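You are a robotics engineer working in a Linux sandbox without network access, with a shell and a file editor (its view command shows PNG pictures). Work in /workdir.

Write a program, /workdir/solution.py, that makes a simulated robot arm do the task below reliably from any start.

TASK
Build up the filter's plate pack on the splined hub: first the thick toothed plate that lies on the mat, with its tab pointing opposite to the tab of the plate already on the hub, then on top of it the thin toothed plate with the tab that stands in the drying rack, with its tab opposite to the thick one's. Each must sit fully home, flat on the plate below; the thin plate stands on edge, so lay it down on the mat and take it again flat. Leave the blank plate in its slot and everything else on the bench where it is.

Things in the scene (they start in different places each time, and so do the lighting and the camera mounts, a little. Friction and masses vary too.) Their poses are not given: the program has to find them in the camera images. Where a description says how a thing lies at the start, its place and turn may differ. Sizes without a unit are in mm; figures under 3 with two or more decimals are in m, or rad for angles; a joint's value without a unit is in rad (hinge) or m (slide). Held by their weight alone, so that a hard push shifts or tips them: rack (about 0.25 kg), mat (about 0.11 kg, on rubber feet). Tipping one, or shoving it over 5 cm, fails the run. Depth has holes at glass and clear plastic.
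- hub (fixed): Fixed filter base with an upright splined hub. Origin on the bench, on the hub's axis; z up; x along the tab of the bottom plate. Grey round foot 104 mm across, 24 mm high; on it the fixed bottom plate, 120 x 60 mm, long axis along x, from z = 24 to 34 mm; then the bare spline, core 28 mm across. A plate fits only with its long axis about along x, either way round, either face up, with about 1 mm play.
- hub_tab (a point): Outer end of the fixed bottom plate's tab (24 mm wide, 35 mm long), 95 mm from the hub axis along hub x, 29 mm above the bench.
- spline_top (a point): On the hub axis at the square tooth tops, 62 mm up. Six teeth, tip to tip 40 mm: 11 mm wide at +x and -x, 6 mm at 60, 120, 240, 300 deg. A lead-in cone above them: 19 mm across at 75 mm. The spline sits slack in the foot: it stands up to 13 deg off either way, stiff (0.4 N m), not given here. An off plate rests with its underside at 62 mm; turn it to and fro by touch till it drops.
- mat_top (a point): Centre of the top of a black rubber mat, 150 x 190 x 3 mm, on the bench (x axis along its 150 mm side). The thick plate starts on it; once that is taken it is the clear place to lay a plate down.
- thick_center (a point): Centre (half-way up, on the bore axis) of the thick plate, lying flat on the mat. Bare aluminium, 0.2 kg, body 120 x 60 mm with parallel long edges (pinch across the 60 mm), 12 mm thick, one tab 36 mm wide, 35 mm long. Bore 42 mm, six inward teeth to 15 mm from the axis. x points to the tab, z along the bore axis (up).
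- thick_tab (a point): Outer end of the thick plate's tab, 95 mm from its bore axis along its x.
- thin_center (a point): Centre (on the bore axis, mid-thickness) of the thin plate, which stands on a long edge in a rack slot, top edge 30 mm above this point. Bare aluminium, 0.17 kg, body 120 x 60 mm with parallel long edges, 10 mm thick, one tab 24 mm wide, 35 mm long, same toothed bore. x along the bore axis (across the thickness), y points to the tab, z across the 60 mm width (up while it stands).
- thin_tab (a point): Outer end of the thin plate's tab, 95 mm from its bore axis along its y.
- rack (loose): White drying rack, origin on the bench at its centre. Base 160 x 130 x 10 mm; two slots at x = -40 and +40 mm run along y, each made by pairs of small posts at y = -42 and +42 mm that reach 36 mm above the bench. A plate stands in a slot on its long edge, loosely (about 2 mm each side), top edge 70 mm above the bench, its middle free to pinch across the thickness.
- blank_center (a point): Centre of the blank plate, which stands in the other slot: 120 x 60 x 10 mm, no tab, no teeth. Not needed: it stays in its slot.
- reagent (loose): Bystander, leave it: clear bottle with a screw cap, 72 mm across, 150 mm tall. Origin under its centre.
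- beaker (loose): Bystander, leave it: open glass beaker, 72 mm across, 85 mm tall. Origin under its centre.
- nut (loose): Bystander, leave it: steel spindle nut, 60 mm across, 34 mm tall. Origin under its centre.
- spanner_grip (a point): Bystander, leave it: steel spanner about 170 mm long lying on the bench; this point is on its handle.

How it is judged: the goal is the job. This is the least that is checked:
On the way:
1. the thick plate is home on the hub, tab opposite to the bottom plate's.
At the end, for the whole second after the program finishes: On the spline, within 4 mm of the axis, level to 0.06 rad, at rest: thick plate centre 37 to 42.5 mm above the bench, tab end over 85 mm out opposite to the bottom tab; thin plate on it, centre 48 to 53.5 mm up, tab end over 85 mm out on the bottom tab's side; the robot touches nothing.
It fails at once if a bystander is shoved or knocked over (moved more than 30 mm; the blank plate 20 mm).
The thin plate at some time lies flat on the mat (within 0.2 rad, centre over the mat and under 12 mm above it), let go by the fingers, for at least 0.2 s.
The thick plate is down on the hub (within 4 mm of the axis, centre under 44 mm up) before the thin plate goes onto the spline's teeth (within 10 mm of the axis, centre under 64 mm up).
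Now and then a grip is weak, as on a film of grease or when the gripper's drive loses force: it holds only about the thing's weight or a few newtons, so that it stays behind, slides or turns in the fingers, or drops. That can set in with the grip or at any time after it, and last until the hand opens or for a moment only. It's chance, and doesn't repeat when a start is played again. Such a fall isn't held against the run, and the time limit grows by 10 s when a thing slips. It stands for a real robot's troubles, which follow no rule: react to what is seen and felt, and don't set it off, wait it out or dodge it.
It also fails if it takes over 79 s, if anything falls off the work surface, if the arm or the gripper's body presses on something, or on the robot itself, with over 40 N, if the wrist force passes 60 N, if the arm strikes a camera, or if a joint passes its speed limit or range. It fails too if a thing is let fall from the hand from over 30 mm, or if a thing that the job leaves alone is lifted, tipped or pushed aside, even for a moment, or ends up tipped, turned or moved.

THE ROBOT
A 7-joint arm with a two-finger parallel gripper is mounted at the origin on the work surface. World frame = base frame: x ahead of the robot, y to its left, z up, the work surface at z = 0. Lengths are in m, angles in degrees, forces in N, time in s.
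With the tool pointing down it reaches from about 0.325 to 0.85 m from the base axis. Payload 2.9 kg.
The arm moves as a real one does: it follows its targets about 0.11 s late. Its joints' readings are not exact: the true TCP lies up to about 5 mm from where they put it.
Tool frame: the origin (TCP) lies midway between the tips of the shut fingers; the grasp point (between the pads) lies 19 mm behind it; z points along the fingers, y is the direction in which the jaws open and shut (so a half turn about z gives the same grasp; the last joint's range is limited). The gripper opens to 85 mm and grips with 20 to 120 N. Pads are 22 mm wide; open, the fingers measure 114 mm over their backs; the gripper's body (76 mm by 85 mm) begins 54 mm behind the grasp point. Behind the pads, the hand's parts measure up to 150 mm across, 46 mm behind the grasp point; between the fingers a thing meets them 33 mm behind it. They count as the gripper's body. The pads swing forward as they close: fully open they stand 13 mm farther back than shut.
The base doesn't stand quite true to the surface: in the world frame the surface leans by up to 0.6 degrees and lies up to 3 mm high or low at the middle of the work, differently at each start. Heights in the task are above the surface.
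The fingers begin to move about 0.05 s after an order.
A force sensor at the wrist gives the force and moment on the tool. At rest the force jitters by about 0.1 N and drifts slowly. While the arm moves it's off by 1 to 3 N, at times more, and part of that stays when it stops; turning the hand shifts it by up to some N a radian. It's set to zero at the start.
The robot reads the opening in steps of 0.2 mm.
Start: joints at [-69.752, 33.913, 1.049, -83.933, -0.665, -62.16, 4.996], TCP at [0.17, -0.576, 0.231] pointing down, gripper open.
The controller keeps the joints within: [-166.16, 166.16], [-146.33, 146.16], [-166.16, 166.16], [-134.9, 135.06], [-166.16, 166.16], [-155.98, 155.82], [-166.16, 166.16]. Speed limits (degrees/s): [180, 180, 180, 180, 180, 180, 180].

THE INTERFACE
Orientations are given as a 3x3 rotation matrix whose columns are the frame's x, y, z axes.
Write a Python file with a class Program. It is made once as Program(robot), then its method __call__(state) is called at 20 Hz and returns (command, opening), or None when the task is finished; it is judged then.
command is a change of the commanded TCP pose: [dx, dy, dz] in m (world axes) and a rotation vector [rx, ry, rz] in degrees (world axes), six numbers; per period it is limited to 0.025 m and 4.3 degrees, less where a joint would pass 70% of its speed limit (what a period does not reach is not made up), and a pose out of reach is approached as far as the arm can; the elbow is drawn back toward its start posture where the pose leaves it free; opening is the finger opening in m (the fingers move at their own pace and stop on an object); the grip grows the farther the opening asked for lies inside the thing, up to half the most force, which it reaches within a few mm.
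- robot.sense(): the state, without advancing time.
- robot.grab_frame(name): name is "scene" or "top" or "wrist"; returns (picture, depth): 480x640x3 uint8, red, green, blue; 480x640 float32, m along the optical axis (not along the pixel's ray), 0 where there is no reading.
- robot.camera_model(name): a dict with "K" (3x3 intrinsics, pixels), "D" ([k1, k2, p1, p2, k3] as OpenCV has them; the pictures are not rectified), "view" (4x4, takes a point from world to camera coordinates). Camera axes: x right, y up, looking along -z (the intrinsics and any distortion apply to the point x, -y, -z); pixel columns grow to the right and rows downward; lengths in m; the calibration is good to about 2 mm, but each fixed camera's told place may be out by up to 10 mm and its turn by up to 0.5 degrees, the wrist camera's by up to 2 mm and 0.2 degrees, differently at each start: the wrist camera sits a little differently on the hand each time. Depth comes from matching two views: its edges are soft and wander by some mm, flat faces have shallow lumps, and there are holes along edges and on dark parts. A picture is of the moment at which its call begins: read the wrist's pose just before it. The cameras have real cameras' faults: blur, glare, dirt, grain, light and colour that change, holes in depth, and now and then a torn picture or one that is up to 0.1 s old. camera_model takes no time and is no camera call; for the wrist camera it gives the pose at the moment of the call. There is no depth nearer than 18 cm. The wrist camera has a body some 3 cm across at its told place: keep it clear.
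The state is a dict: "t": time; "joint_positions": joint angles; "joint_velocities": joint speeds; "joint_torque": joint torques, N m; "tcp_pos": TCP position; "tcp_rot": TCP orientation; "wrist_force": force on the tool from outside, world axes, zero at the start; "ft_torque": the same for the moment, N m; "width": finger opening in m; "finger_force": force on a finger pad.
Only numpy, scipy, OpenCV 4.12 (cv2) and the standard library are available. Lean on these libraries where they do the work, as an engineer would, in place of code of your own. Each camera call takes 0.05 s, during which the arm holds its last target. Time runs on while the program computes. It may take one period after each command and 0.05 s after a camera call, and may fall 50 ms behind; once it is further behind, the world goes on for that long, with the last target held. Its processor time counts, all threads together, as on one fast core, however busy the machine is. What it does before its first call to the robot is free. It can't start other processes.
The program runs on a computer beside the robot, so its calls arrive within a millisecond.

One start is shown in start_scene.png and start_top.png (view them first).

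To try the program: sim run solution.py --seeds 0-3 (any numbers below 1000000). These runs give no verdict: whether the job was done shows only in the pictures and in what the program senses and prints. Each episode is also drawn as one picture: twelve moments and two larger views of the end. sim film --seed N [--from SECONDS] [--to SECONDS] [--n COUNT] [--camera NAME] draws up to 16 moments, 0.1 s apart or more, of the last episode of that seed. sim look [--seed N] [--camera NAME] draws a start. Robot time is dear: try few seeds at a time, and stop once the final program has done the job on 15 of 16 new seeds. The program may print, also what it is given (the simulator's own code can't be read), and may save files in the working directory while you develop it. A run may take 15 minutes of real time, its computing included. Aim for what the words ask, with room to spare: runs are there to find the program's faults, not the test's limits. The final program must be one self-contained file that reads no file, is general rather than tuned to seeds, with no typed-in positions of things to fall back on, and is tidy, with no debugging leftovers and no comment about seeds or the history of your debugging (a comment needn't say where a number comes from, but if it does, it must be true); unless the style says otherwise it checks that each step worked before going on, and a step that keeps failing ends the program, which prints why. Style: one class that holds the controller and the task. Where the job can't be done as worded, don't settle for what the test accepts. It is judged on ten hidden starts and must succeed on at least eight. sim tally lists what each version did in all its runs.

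View /workdir/start_scene.png

View /workdir/start_top.png

```bash
cd /workdir; ls -la; sim --help; sim run --help; sim film --help; sim look --help; nproc; python3 -V; python3 -c "import matplotlib"
```

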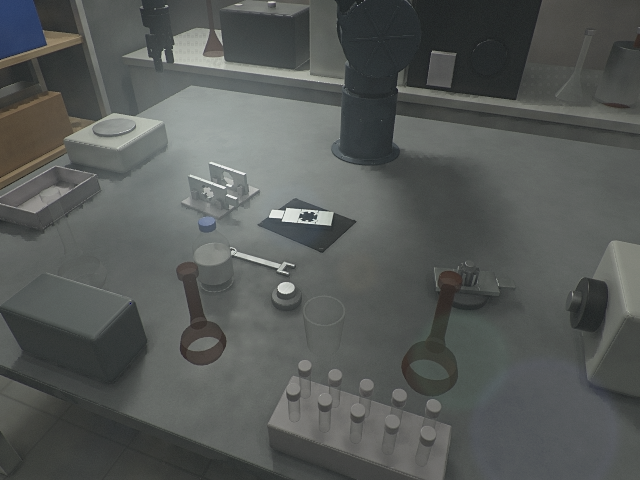

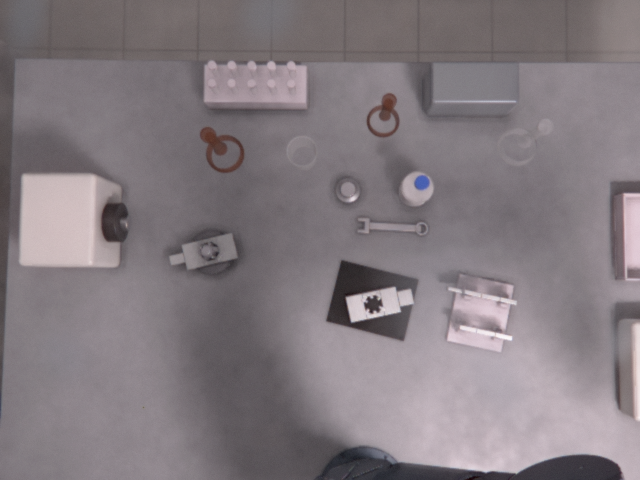

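```text
total 740
drwxr-xr-x  3 agent agent   4096 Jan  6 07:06 .
drwxr-xr-x 23 root  root    4096 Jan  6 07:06 ..
drwxr-xr-x  2 agent agent   4096 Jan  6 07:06 pics
-rw-r--r--  1 agent agent 381179 Jan  1  1970 start_scene.png
-rw-r--r--  1 agent agent 356500 Jan  1  1970 start_top.png
usage: sim [-h] {run,look,film,tally} ...

positional arguments:
  {run,look,film,tally}

options:
  -h, --help            show this help message and exit
usage: sim run [-h] [--seeds SEEDS] [--film] program

positional arguments:
  program

options:
  -h, --help     show this help message and exit
  --seeds SEEDS
  --film
usage: sim film [-h] [--seed SEED] [--from START] [--to STOP] [--n N]
                [--camera CAMERA]

options:
  -h, --help       show this help message and exit
  --seed SEED
  --from START
  --to STOP
  --n N
  --camera CAMERA
usage: sim look [-h] [--seed SEED] [--camera CAMERA]

options:
  -h, --help       show this help message and exit
  --seed SEED
  --camera CAMERA
4
Python 3.13.15
Traceback (most recent call last):
  File "<string>", line 1, in <module>
    import matplotlib
ModuleNotFoundError: No module named 'matplotlib'
```

```bash
cd /workdir; mkdir -p d; cat > probe.py <<'E'
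import numpy as np, cv2, pickle, time
class Program:
    def __init__(s, robot):
        s.r=robot
    def __call__(s, st):
        out={'st':st}
        for n in ['scene','top','wrist']:
            out[n]=(s.r.grab_frame(n), s.r.camera_model(n))
        k=int(time.time()*1000)
        pickle.dump(out,open(f'd/p_{k}.pkl','wb'))
        np.set_printoptions(precision=4,suppress=True)
        print(k,st)
        for n in ['scene','top','wrist']:
            m=out[n][1]; print(n,m['K'],m['D'],np.linalg.inv(m['view']))
        return None
E
time sim run probe.py --seeds 0-7 > o.txt; head -70 o.txt; ls d pics; sim tally
```

```text
seed 0: ran (1.45 s)
  peaks (forces smoothed over 0.04 s; joint_speed as a share of its limit): {'wrist_N': 0.64, 'joint_speed': 0.0}
  printed:
    1799219186975 {'t': 0.0, 'joint_positions': array([-69.7519,  34.4977,   1.1463, -84.3113,  -0.5995, -62.1602,
             4.9963]), 'joint_velocities': array([-0.7437, -0.2605, -0.6216,  0.1278, -0.0985,  0.3436,  0.0611]), 'joint_torque': array([ -0.6003, -81.613 ,  -7.0906,  22.5604,  -1.7739,  -0.1153,
             0.0202]), 'tcp_pos': array([ 0.1693, -0.5705,  0.2228]), 'tcp_rot': array([[ 0.2837, -0.9589, -0.0041],
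           [-0.9588, -0.2838,  0.0164],
           [-0.0169, -0.0007, -0.9999]]), 'wrist_force': array([0., 0., 0.]), 'ft_torque': array([-0.0029, -0.0019, -0.0044]), 'finger_force': 0.0, 'width': 0.08542799999999999}
    scene [[461.06     0.     322.1   ]
     [  0.     460.9133 239.1867]
     [  0.       0.       1.    ]] [ 0.0076 -0.0499 -0.0001 -0.0005  0.0331] [[-0.3446 -0.5832  0.7356  1.2862]
     [ 0.9386 -0.2273  0.2595  0.3315]
     [ 0.0158  0.7798  0.6258  0.665 ]
     [ 0.      0.      0.      1.    ]]
    top [[604.5   0.  332.2]
     [  0.  604.5 239. ]
     [  0.    0.    1. ]] [0.0327 0.     0.     0.     0.    ] [[-0.0102  0.9979 -0.0637  0.5116]
     [-0.9999 -0.0105 -0.0037  0.0631]
     [-0.0043  0.0636  0.998   1.4246]
     [ 0.      0.      0.      1.    ]]
    wrist [[386.78   0.   323.41]
     [  0.   386.3  243.35]
     [  0.     0.     1.  ]] [-0.0549  0.065   0.0004  0.0004 -0.0209] [[-0.9588  0.2721  0.0821  0.1842]
     [-0.2842 -0.9171 -0.2797 -0.64  ]
     [-0.0008 -0.2915  0.9566  0.3641]
     [ 0.      0.      0.      1.    ]]
seed 1: ran (1.45 s)
  peaks (forces smoothed over 0.04 s; joint_speed as a share of its limit): {'wrist_N': 0.63, 'joint_speed': 0.0}
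  printed:
    1799219186989 {'t': 0.0, 'joint_positions': array([-69.7607,  34.4993,   1.1424, -84.3107,  -0.6008, -62.1596,
             4.9962]), 'joint_velocities': array([-0.7032, -0.1962, -0.2481,  0.2782, -0.042 ,  0.1894,  0.0989]), 'joint_torque': array([  0.5949, -81.7992,  -6.8328,  22.544 ,  -1.7241,  -0.1166,
             0.0199]), 'tcp_pos': array([ 0.1691, -0.5706,  0.2228]), 'tcp_rot': array([[ 0.2836, -0.9589, -0.0042],
           [-0.9588, -0.2836,  0.0164],
           [-0.0169, -0.0006, -0.9999]]), 'wrist_force': array([0., 0., 0.]), 'ft_torque': array([ 0.0044, -0.01  ,  0.003 ]), 'finger_force': 0.0, 'width': 0.08542799999999999}
    scene [[461.06     0.     322.1   ]
     [  0.     460.9133 239.1867]
     [  0.       0.       1.    ]] [ 0.0076 -0.0499 -0.0001 -0.0005  0.0331] [[-0.3091 -0.571   0.7606  1.2957]
     [ 0.951  -0.1948  0.2402  0.3153]
     [ 0.0111  0.7975  0.6032  0.6128]
     [ 0.      0.      0.      1.    ]]
    top [[604.5   0.  332.2]
     [  0.  604.5 239. ]
     [  0.    0.    1. ]] [0.0327 0.     0.     0.     0.    ] [[-0.0201  0.9977 -0.0642  0.5009]
     [-0.9998 -0.0203 -0.0035  0.0839]
     [-0.0048  0.0641  0.9979  1.4405]
     [ 0.      0.      0.      1.    ]]
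    wrist [[386.78   0.   323.41]
     [  0.   386.3  243.35]
     [  0.     0.     1.  ]] [-0.0549  0.065   0.0004  0.0004 -0.0209] [[-0.9588  0.2719  0.0821  0.1841]
     [-0.284  -0.9171 -0.2797 -0.64  ]
     [-0.0007 -0.2915  0.9566  0.3641]
     [ 0.      0.      0.      1.    ]]
seed 2: ran (1.45 s)
  peaks (forces smoothed over 0.04 s; joint_speed as a share of its limit): {'wrist_N': 0.34, 'joint_speed': 0.0}
  printed:
    1799219186966 {'t': 0.0, 'joint_positions': array([-69.7477,  34.4837,   1.1439, -83.9172,  -0.601 , -62.1606,
             4.9962]), 'joint_velocities': array([-0.3121, -0.1866, -0.3023,  0.0181, -0.0083,  0.019 ,  0.0195]), 'joint_torque': array([ -0.8372, -81.6578,  -7.1703,  39.3854,  -1.7821,  -0.0884,
            -0.0034]), 'tcp_pos': array([ 0.1706, -0.574 ,  0.2252]), 'tcp_rot': array([[ 0.2838, -0.9589, -0.0016],
           [-0.9588, -0.2838,  0.0098],
           [-0.0098, -0.0012, -1.    ]]), 'wrist_force': array([0., 0., 0.]), 'ft_torque': array([ 0.0011,  0.0057, -0.0031]), 'finger_force': 0.0, 'width': 0.08542799999999999}
    scene [[461.06     0.     322.1   ]
     [  0.     460.9133 239.1867]
     [  0.       0.       1.    ]] [ 0.0076 -0.0499 -0.0001 -0.0005  0.0331] [[-0.3487 -0.5826  0.7342  1.303 ]
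     [ 0.9372 -0.2086  0.2795  0.3401]
     [-0.0097  0.7855  0.6187  0.6453]
     [ 0.      0.      0.      1.    ]]
    top [[604.5   0.  332.2]
     [  0.  604.5 239. ]
     [  0.    0.    1. ]] [0.0327 0.     0.     0.     0.    ] [[ 0.0139  0.9973 -0.0728  0.5013]
     [-0.9998  0.0149  0.0128  0.0881]
d:
p_1799219186718.pkl
p_1799219186966.pkl
p_1799219186975.pkl
p_1799219186989.pkl
p_1799219191549.pkl
p_1799219192038.pkl
p_1799219192202.pkl
p_1799219192566.pkl

pics:
version 1, probe.py: 8 runs, on seeds 0-7; peak wrist force 1 N, highest fall 0 mm, largest shift of a thing to be left alone 0 mm
The program as it stands hasn't run.

real	0m11.382s
user	0m0.029s
sys	0m0.004s
```

```bash
cd /workdir; cat > v.py <<'E'
import pickle,glob,numpy as np,cv2
fs=sorted(glob.glob('d/p_*.pkl'))
P=[pickle.load(open(f,'rb')) for f in fs]
def tile(L,c): return np.vstack([np.hstack(L[i:i+c]) for i in range(0,len(L),c)])
cv2.imwrite('a.png',tile([p['top'][0][0][...,::-1] for p in P]+[P[0]['wrist'][0][0][...,::-1]],3))
def hm(p,n):
    (im,d),m=p[n]
    u,v=np.meshgrid(np.arange(640),np.arange(480))
    x=cv2.undistortPoints(np.stack([u,v],-1).reshape(-1,1,2).astype(np.float32),m['K'],m['D']).reshape(480,640,2)
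    c=np.stack([x[...,0]*d,-x[...,1]*d,-d],-1); T=np.linalg.inv(m['view'])
    w=c@T[:3,:3].T+T[:3,3]
    o=cv2.applyColorMap(np.clip((w[...,2]+.02)/.11*255,0,255).astype(np.uint8),cv2.COLORMAP_TURBO); o[d==0]=0
    return o
cv2.imwrite('b.png',tile([hm(p,'top') for p in P[:7]]+[hm(P[0],'scene'),hm(P[0],'wrist')],3))
np.set_printoptions(precision=4,suppress=True)
for p in P[:2]:
    T=np.eye(4);T[:3,:3]=p['st']['tcp_rot'];T[:3,3]=p['st']['tcp_pos']
    print(np.linalg.inv(T)@np.linalg.inv(p['wrist'][1]['view']))
E
python3 v.py
```

View /workdir/a.png

View /workdir/b.png

```text
[[ 0.0003  0.9613  0.2756  0.0684]
 [ 1.     -0.0003 -0.      0.0054]
 [ 0.      0.2756 -0.9613 -0.1423]
 [ 0.      0.      0.      1.    ]]
[[ 0.0004  0.9613  0.2756  0.0684]
 [ 1.     -0.0004 -0.      0.0053]
 [ 0.0001  0.2756 -0.9613 -0.1423]
 [ 0.      0.      0.      1.    ]]
```

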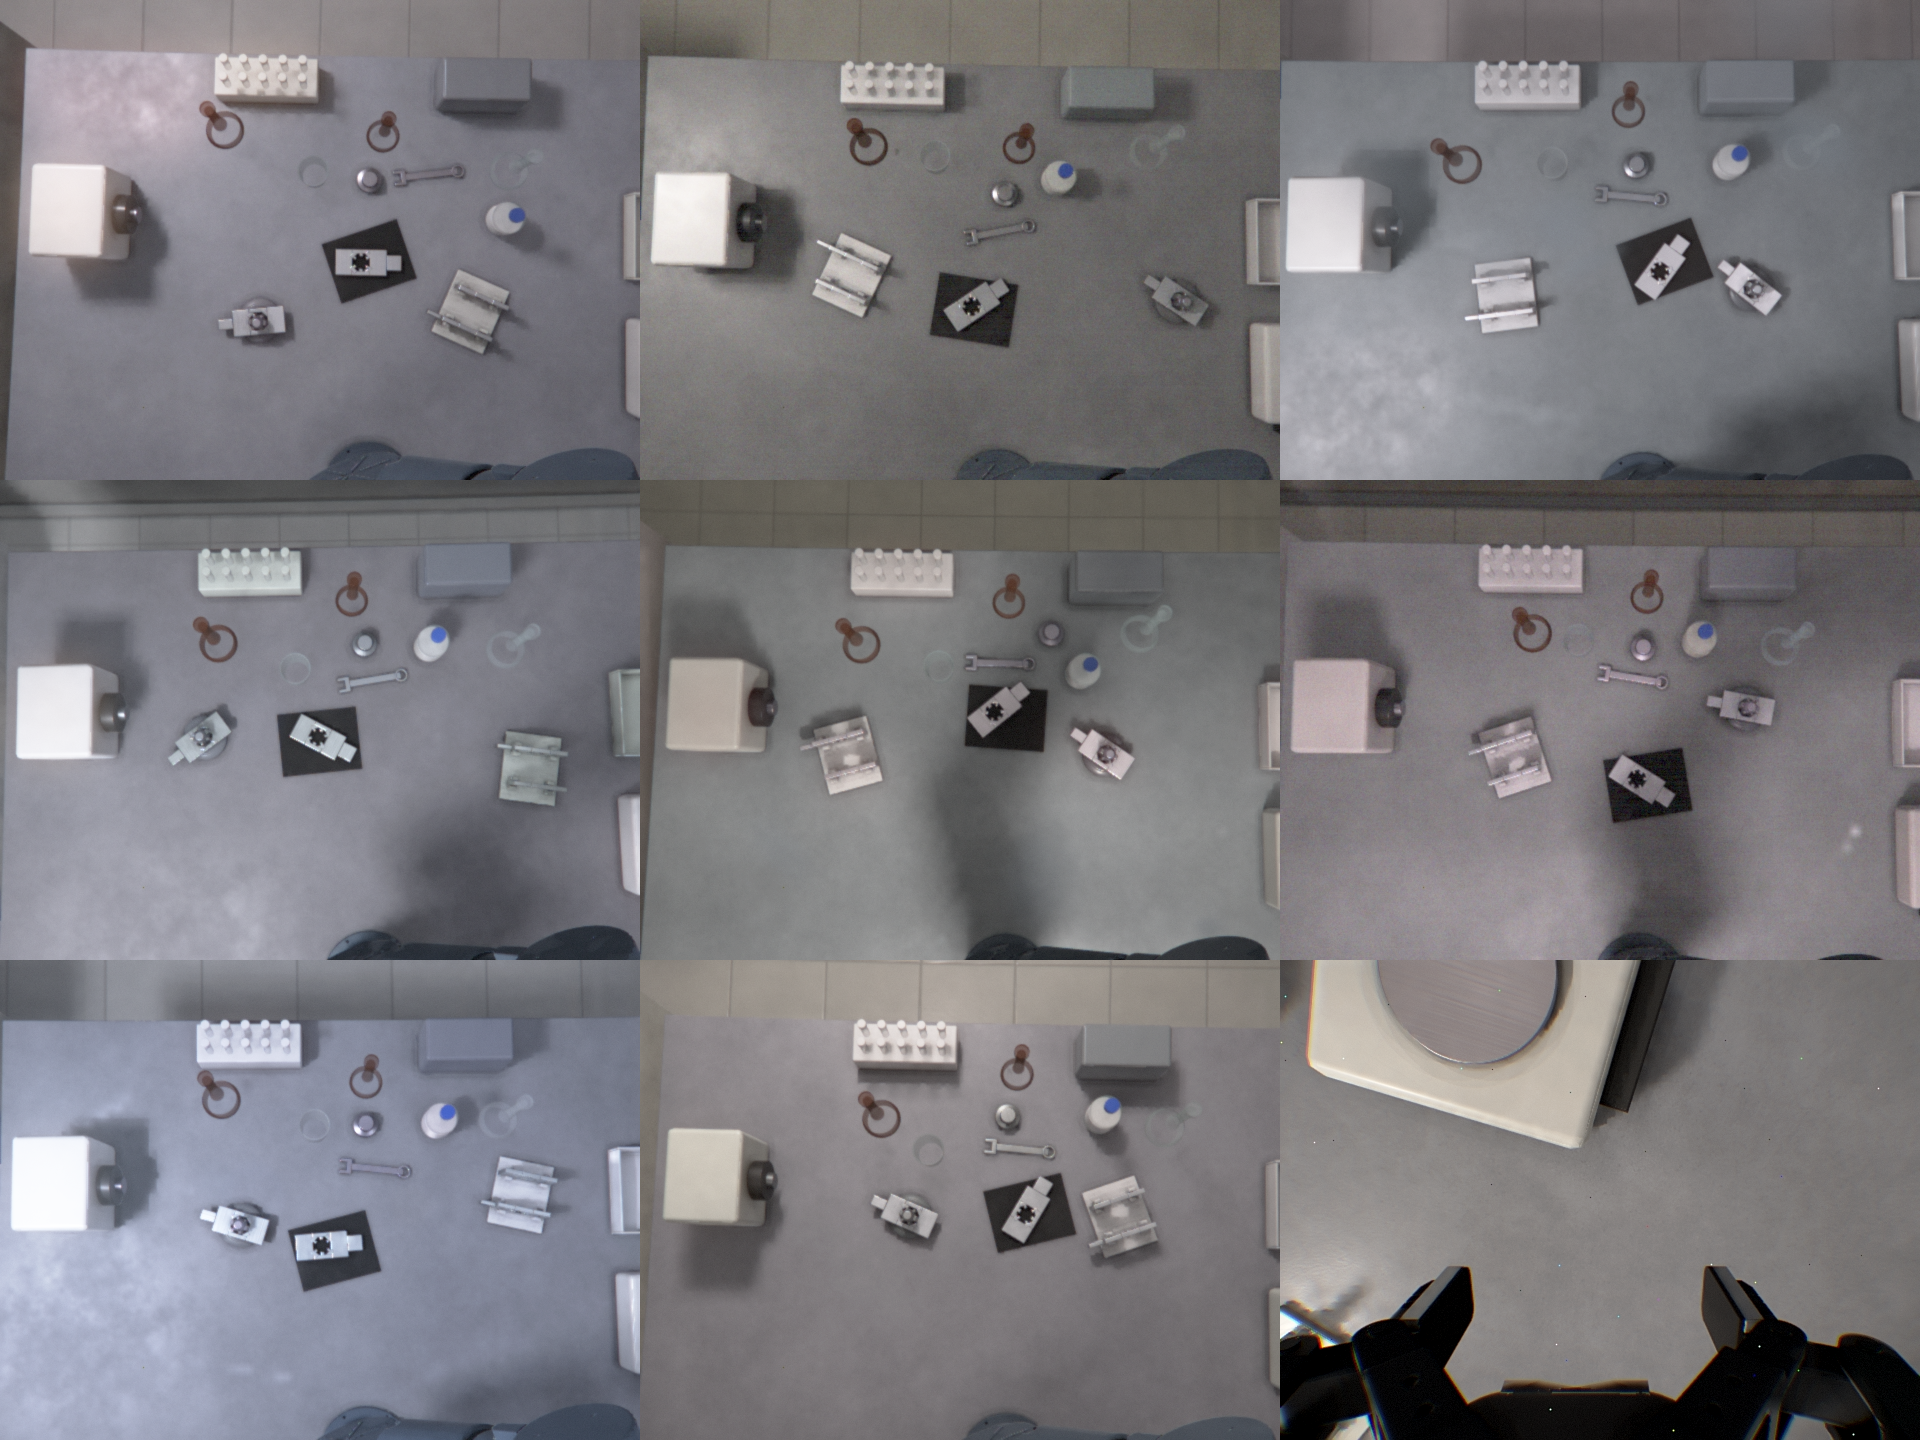

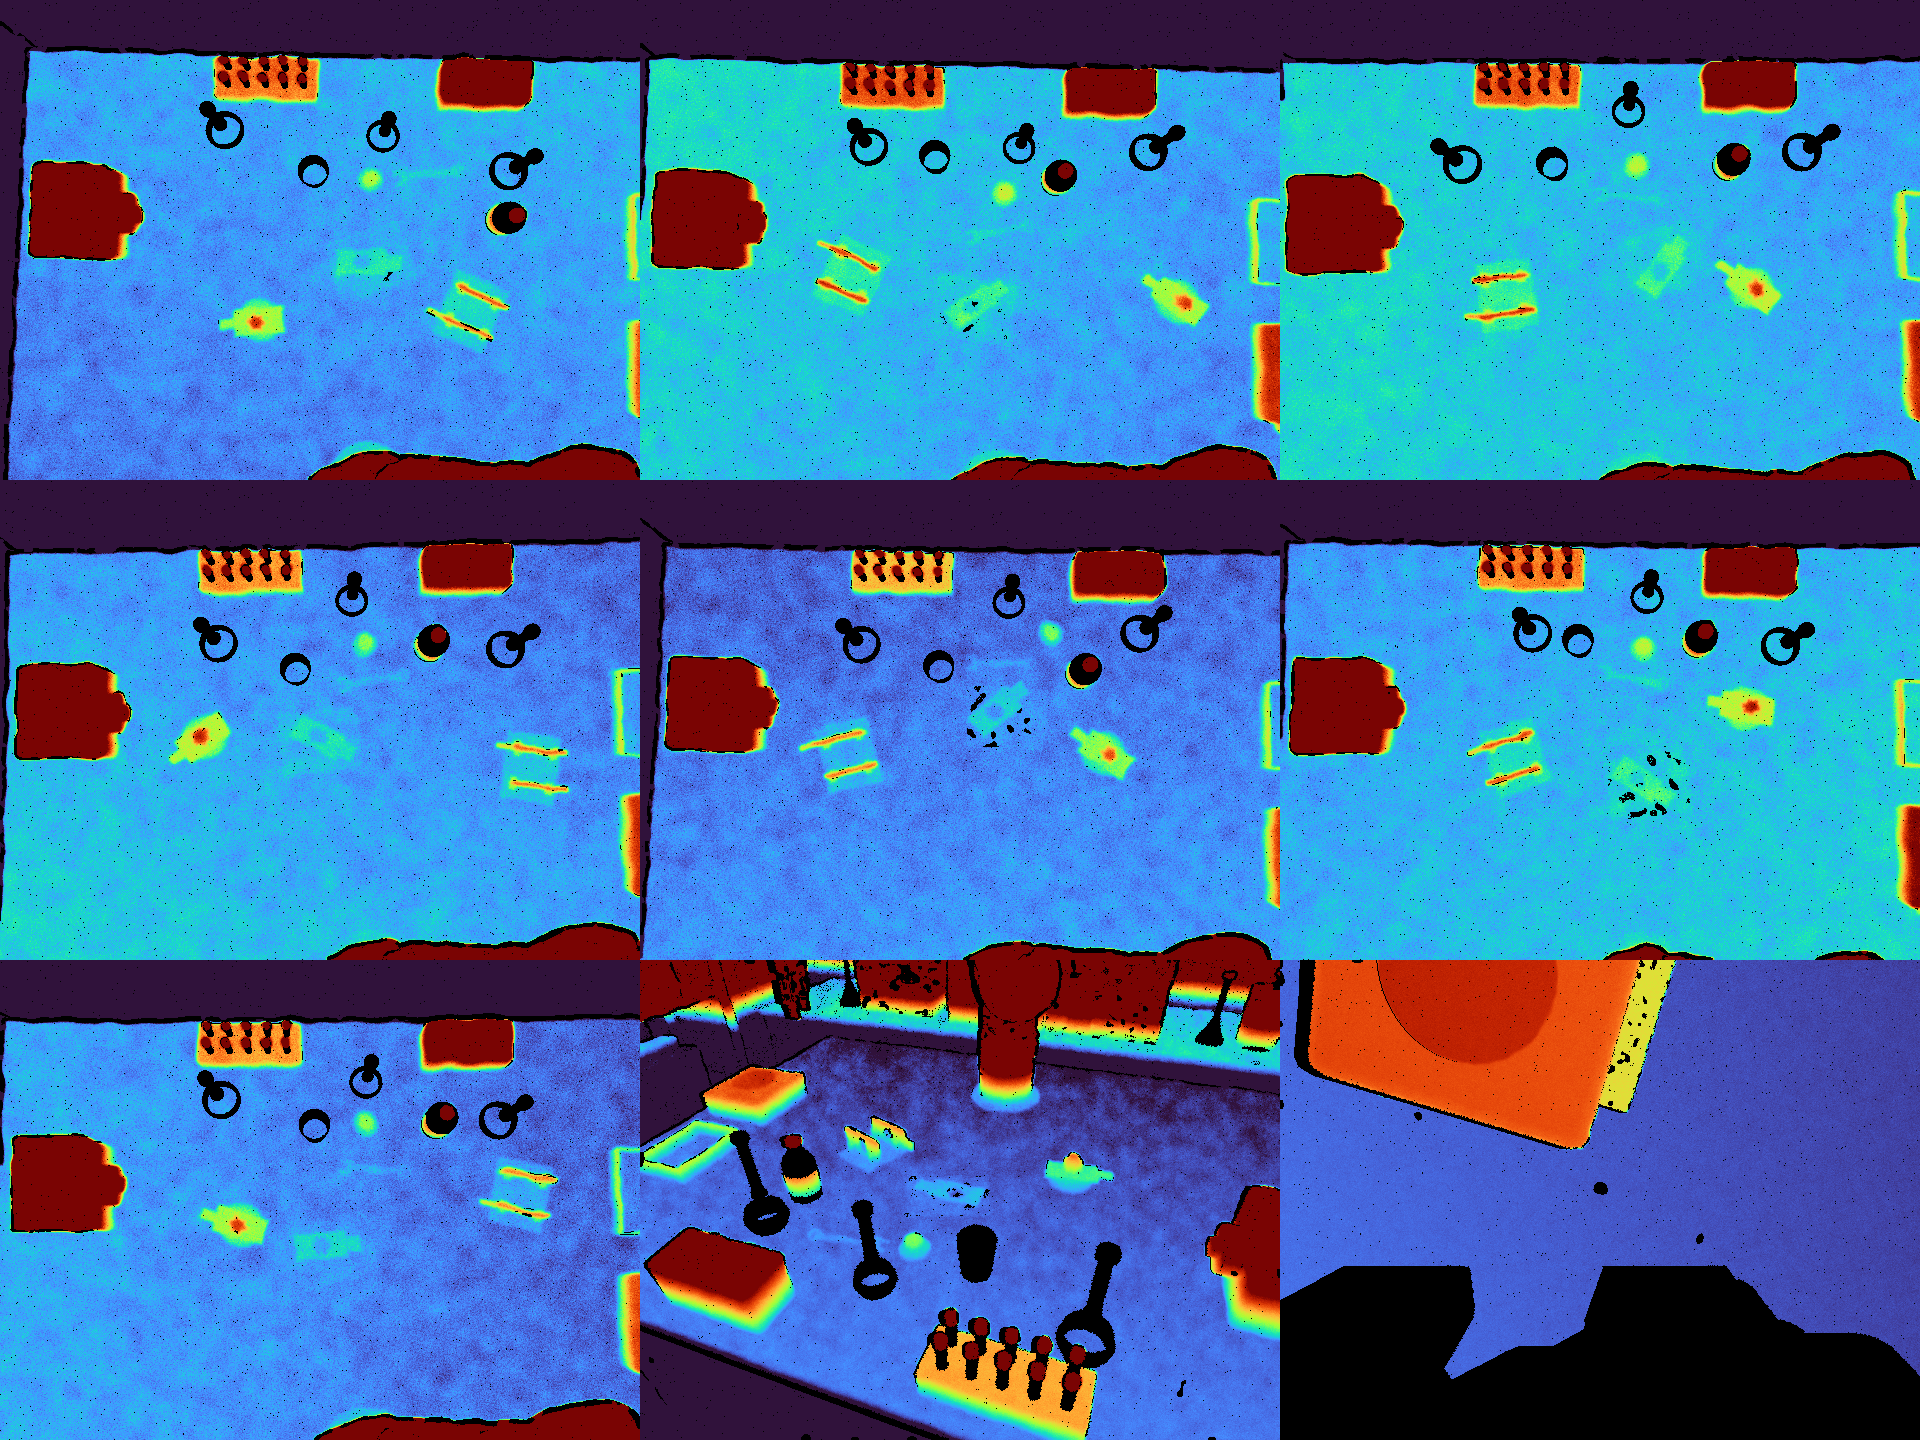

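```bash
cd /workdir; cat > c.py <<'E'
import pickle,glob,numpy as np,cv2,time
def cloud(d,m):
    u,v=np.meshgrid(np.arange(640),np.arange(480))
    x=cv2.undistortPoints(np.stack([u,v],-1).reshape(-1,1,2).astype(np.float32),m['K'],m['D']).reshape(480,640,2)
    c=np.stack([x[...,0]*d,-x[...,1]*d,-d],-1); T=np.linalg.inv(m['view'])
    return c@T[:3,:3].T+T[:3,3]
def hub(x,y):
    r=np.hypot(x,y); h=np.where(r<.052,.024,0.)
    h[(abs(x)<.06)&(abs(y)<.03)|(x>0)&(x<.095)&(abs(y)<.012)]=.034
    h[r<.018]=.062; h[r<.011]=.075
    return h, (r<.07)|(abs(x)<.11)&(abs(y)<.04)
def rack(x,y):
    h=np.where((abs(x)<.065)&(abs(y)<.08),.01,0.)
    h[(abs(abs(y)-.04)<.006)&(abs(x)<.06)]=.07
    return h,(abs(x)<.075)&(abs(y)<.09)
def coarse(im,d,m):
    w=cloud(d,m); ok=(d>0)&(w[...,0]>.2)&(w[...,0]<.85)&(abs(w[...,1])<.55)
    p=w[ok]; g=im.mean(2)[ok]; q=p[::11]; s=abs(q[:,2]-np.median(q[:,2]))<.015
    for _ in range(3):
        A=np.c_[q[:,:2],np.ones(len(q))]; c=np.linalg.lstsq(A[s],q[s,2],rcond=None)[0]; s=abs(A@c-q[:,2])<.005
    h=p[:,2]-p[:,:2]@c[:2]-c[2]
    C=.004; i=((p[:,0]-.2)/C).astype(int); j=((p[:,1]+.55)/C).astype(int); sh=(163,276)
    n=np.bincount(i*sh[1]+j,minlength=sh[0]*sh[1]).reshape(sh)
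    H=(np.bincount(i*sh[1]+j,np.clip(h,0,.12),minlength=sh[0]*sh[1]).reshape(sh)/np.maximum(n,1)).astype(np.float32)
    H=cv2.inpaint(H*1000,(n==0).astype(np.uint8),2,cv2.INPAINT_NS)/1000
    out={}
    a=np.arange(-30,31)*C; X,Y=np.meshgrid(a,a,indexing='ij')
    for name,f,angs in(('hub',hub,range(0,360,10)),('rack',rack,range(0,180,6))):
        best=(9,)
        for A in np.radians(angs):
            t,k=f(X*np.cos(A)+Y*np.sin(A),-X*np.sin(A)+Y*np.cos(A))
            t=cv2.GaussianBlur(t.astype(np.float32),(0,0),1)
            r=cv2.matchTemplate(H,t,cv2.TM_SQDIFF,mask=k.astype(np.float32))/(t*t*k).sum()
            v,_,l,_=cv2.minMaxLoc(r)
            if v<best[0]: best=(v,.2+(l[1]+30.5)*C,-.55+(l[0]+30.5)*C,A)
        out[name]=best
    gr=cv2.GaussianBlur(im.mean(2),(0,0),1)
    dark=(gr<.45*np.median(g)).astype(np.uint8)
    dark=cv2.morphologyEx(dark,cv2.MORPH_CLOSE,np.ones((9,9),np.uint8))
    dark[~cv2.morphologyEx((ok&(w[...,2]<.04)).astype(np.uint8),cv2.MORPH_CLOSE,np.ones((15,15),np.uint8)).astype(bool)]=0
    n,l,st,ce=cv2.connectedComponentsWithStats(dark); k=1+np.argmax(st[1:,4]); pts=w[(l==k)&(d>0)][:,:2]
    rc=cv2.minAreaRect(pts.astype(np.float32)); out['mat']=(0,*rc[0],np.radians(rc[2])); out['sz']=rc[1]
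    return out,c
if __name__=='__main__':
  for f in sorted(glob.glob('d/p_*.pkl')):
    p=pickle.load(open(f,'rb')); t=time.time()
    o,c=coarse(*p['top'][0],p['top'][1]); print({k:np.round(v,3).tolist() for k,v in o.items()},c.round(4),round(time.time()-t,2))
E
python3 c.py
cat > probe.py <<'E'
import numpy as np, cv2, pickle, time
from scipy.spatial.transform import Rotation as Ro
E
sed -n '2,/^if __name__/p' c.py | head -n -1 >> probe.py
cat >> probe.py <<'E'
def down(y): return np.array([[np.cos(y),np.sin(y),0],[np.sin(y),-np.cos(y),0],[0,0,-1.]])
class Program:
    def __init__(s, robot):
        s.r=robot; s.g=s.run(); s.log=[]; s.fr={}; s.o=.085
    def __call__(s, st):
        s.st=st
        c=next(s.g,None)
        if c is None:
            k=int(time.time()*1000); print(k); pickle.dump((s.log,s.fr),open(f'd/q_{k}.pkl','wb')); return None
        s.log.append((st,s.p.copy(),s.R.copy()))
        return c,s.o
    def go(s,p,R,v=.35,w=60):
        p0,R0=s.p.copy(),s.R.copy(); rv=Ro.from_matrix(R@R0.T).as_rotvec()
        n=int(max(np.linalg.norm(p-p0)/v,np.degrees(np.linalg.norm(rv))/w,.3)*1.5*20)
        last=0
        for i in range(1,n+1):
            u=i/n; u=u*u*(3-2*u); d=u-last; last=u
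            s.p=p0+(p-p0)*u; s.R=Ro.from_rotvec(rv*u).as_matrix()@R0
            yield np.r_[(p-p0)*d,np.degrees(rv*d)]
        for i in range(14): yield np.zeros(6)
    def snap(s,n):
        st=s.r.sense(); m=s.r.camera_model('wrist'); s.fr[n]=(s.r.grab_frame('wrist'),m,st)
    def run(s):
        s.p=s.st['tcp_pos'].copy(); s.R=s.st['tcp_rot'].copy()
        m=s.r.camera_model('top'); f=s.r.grab_frame('top'); s.fr['top']=(f,m,s.st); o,c=coarse(*f,m); s.fr['o']=o
        yield from s.go(s.p+[0,0,.03],s.R)
        for n in sorted(['hub','mat','rack'],key=lambda n:o[n][2]):
            a=o[n][3] if n!='mat' else np.pi/2
            a=a%np.pi-np.pi
            p=np.array([o[n][1],o[n][2],{'hub':.135,'mat':.10,'rack':.15}[n]])+.01*down(a)[:,0]
            yield from s.go(np.r_[p[:2],.2],down(a))
            yield from s.go(p,down(a))
            s.snap(n)
            yield from s.go(np.r_[p[:2],.2],down(a))
            s.snap(n+'2')
        p=np.array([o['mat'][1]-.03,o['mat'][2],.2])
        yield from s.go(p,down(-np.pi/2))
        s.o=.01
        yield from s.go(p,Ro.from_rotvec([0,-np.pi/4,0]).as_matrix()@down(-np.pi/2))
        s.snap('tilt')
        yield from s.go(p-[0,0,.12],s.R)
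        for k in range(3):
            for i in range(30):
                d=np.zeros(6); d[k]=.0002*(1 if i<15 else -1); s.p+=d[:3]; yield d
E
sim run probe.py --seeds 0-3; ls pics
```

```text
{'hub': [0.03, 0.382, 0.26, 1.745], 'rack': [0.089, 0.418, -0.24, 1.152], 'mat': [0.0, 0.529, 0.001, 0.345], 'sz': [0.144, 0.184]} [ 0.0078 -0.0026 -0.0018] 0.26
{'hub': [0.046, 0.466, -0.42, 1.047], 'rack': [0.091, 0.518, 0.356, 1.152], 'mat': [0.0, 0.44, 0.063, 1.423], 'sz': [0.184, 0.144]} [0.0052 0.0093 0.0033] 0.23
{'hub': [0.036, 0.482, -0.256, 0.873], 'rack': [0.148, 0.474, 0.316, 1.676], 'mat': [0.0, 0.55, -0.053, 0.343], 'sz': [0.143, 0.183]} [-0.0023  0.0075  0.0089] 0.22
{'hub': [0.034, 0.558, 0.392, 2.269], 'rack': [0.154, 0.47, -0.376, 1.361], 'mat': [0.0, 0.542, 0.12, 0.08], 'sz': [0.14, 0.181]} [-0.0109  0.0065  0.0081] 0.22
{'hub': [0.045, 0.518, -0.224, 0.873], 'rack': [0.107, 0.514, 0.384, 1.885], 'mat': [0.0, 0.604, 0.008, 1.497], 'sz': [0.189, 0.152]} [-0.0092 -0.0015  0.0026] 0.21
{'hub': [0.03, 0.63, -0.252, 1.396], 'rack': [0.112, 0.51, 0.292, 1.885], 'mat': [0.0, 0.446, -0.023, 0.177], 'sz': [0.152, 0.189]} [-0.0068 -0.0046  0.0113] 0.22
{'hub': [0.022, 0.53, 0.288, 1.222], 'rack': [0.197, 0.594, -0.372, 1.361], 'mat': [0.0, 0.467, 0.068, 0.242], 'sz': [0.141, 0.18]} [-0.0009  0.0089 -0.0015] 0.22
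{'hub': [0.035, 0.554, 0.236, 1.222], 'rack': [0.106, 0.566, -0.256, 1.885], 'mat': [0.0, 0.569, -0.043, 0.269], 'sz': [0.145, 0.184]} [ 0.0113  0.0072 -0.0043] 0.22
seed 0: ran (26.27 s, 0.22 s of it while the program computed)
  peaks (forces smoothed over 0.04 s; joint_speed as a share of its limit): {'wrist_N': 3.08, 'joint_speed': 0.7}
  printed:
    1799219329961
seed 1: ran (26.17 s, 0.22 s of it while the program computed)
  peaks (forces smoothed over 0.04 s; joint_speed as a share of its limit): {'wrist_N': 3.15, 'joint_speed': 0.6}
  printed:
    1799219329629
seed 2: ran (26.22 s, 0.22 s of it while the program computed)
  peaks (forces smoothed over 0.04 s; joint_speed as a share of its limit): {'wrist_N': 2.99, 'joint_speed': 0.7}
  printed:
    1799219329778
seed 3: ran (25.52 s, 0.22 s of it while the program computed)
  peaks (forces smoothed over 0.04 s; joint_speed as a share of its limit): {'wrist_N': 2.72, 'joint_speed': 0.59}
  printed:
    1799219328812
seed 0 drawn, picture: /workdir/pics/film_12_0.png
seed 1 drawn, picture: /workdir/pics/film_12_1.png
seed 2 drawn, picture: /workdir/pics/film_12_2.png
seed 3 drawn, picture: /workdir/pics/film_12_3.png
4 run
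film_12_0.png
film_12_1.png
film_12_2.png
film_12_3.png
```

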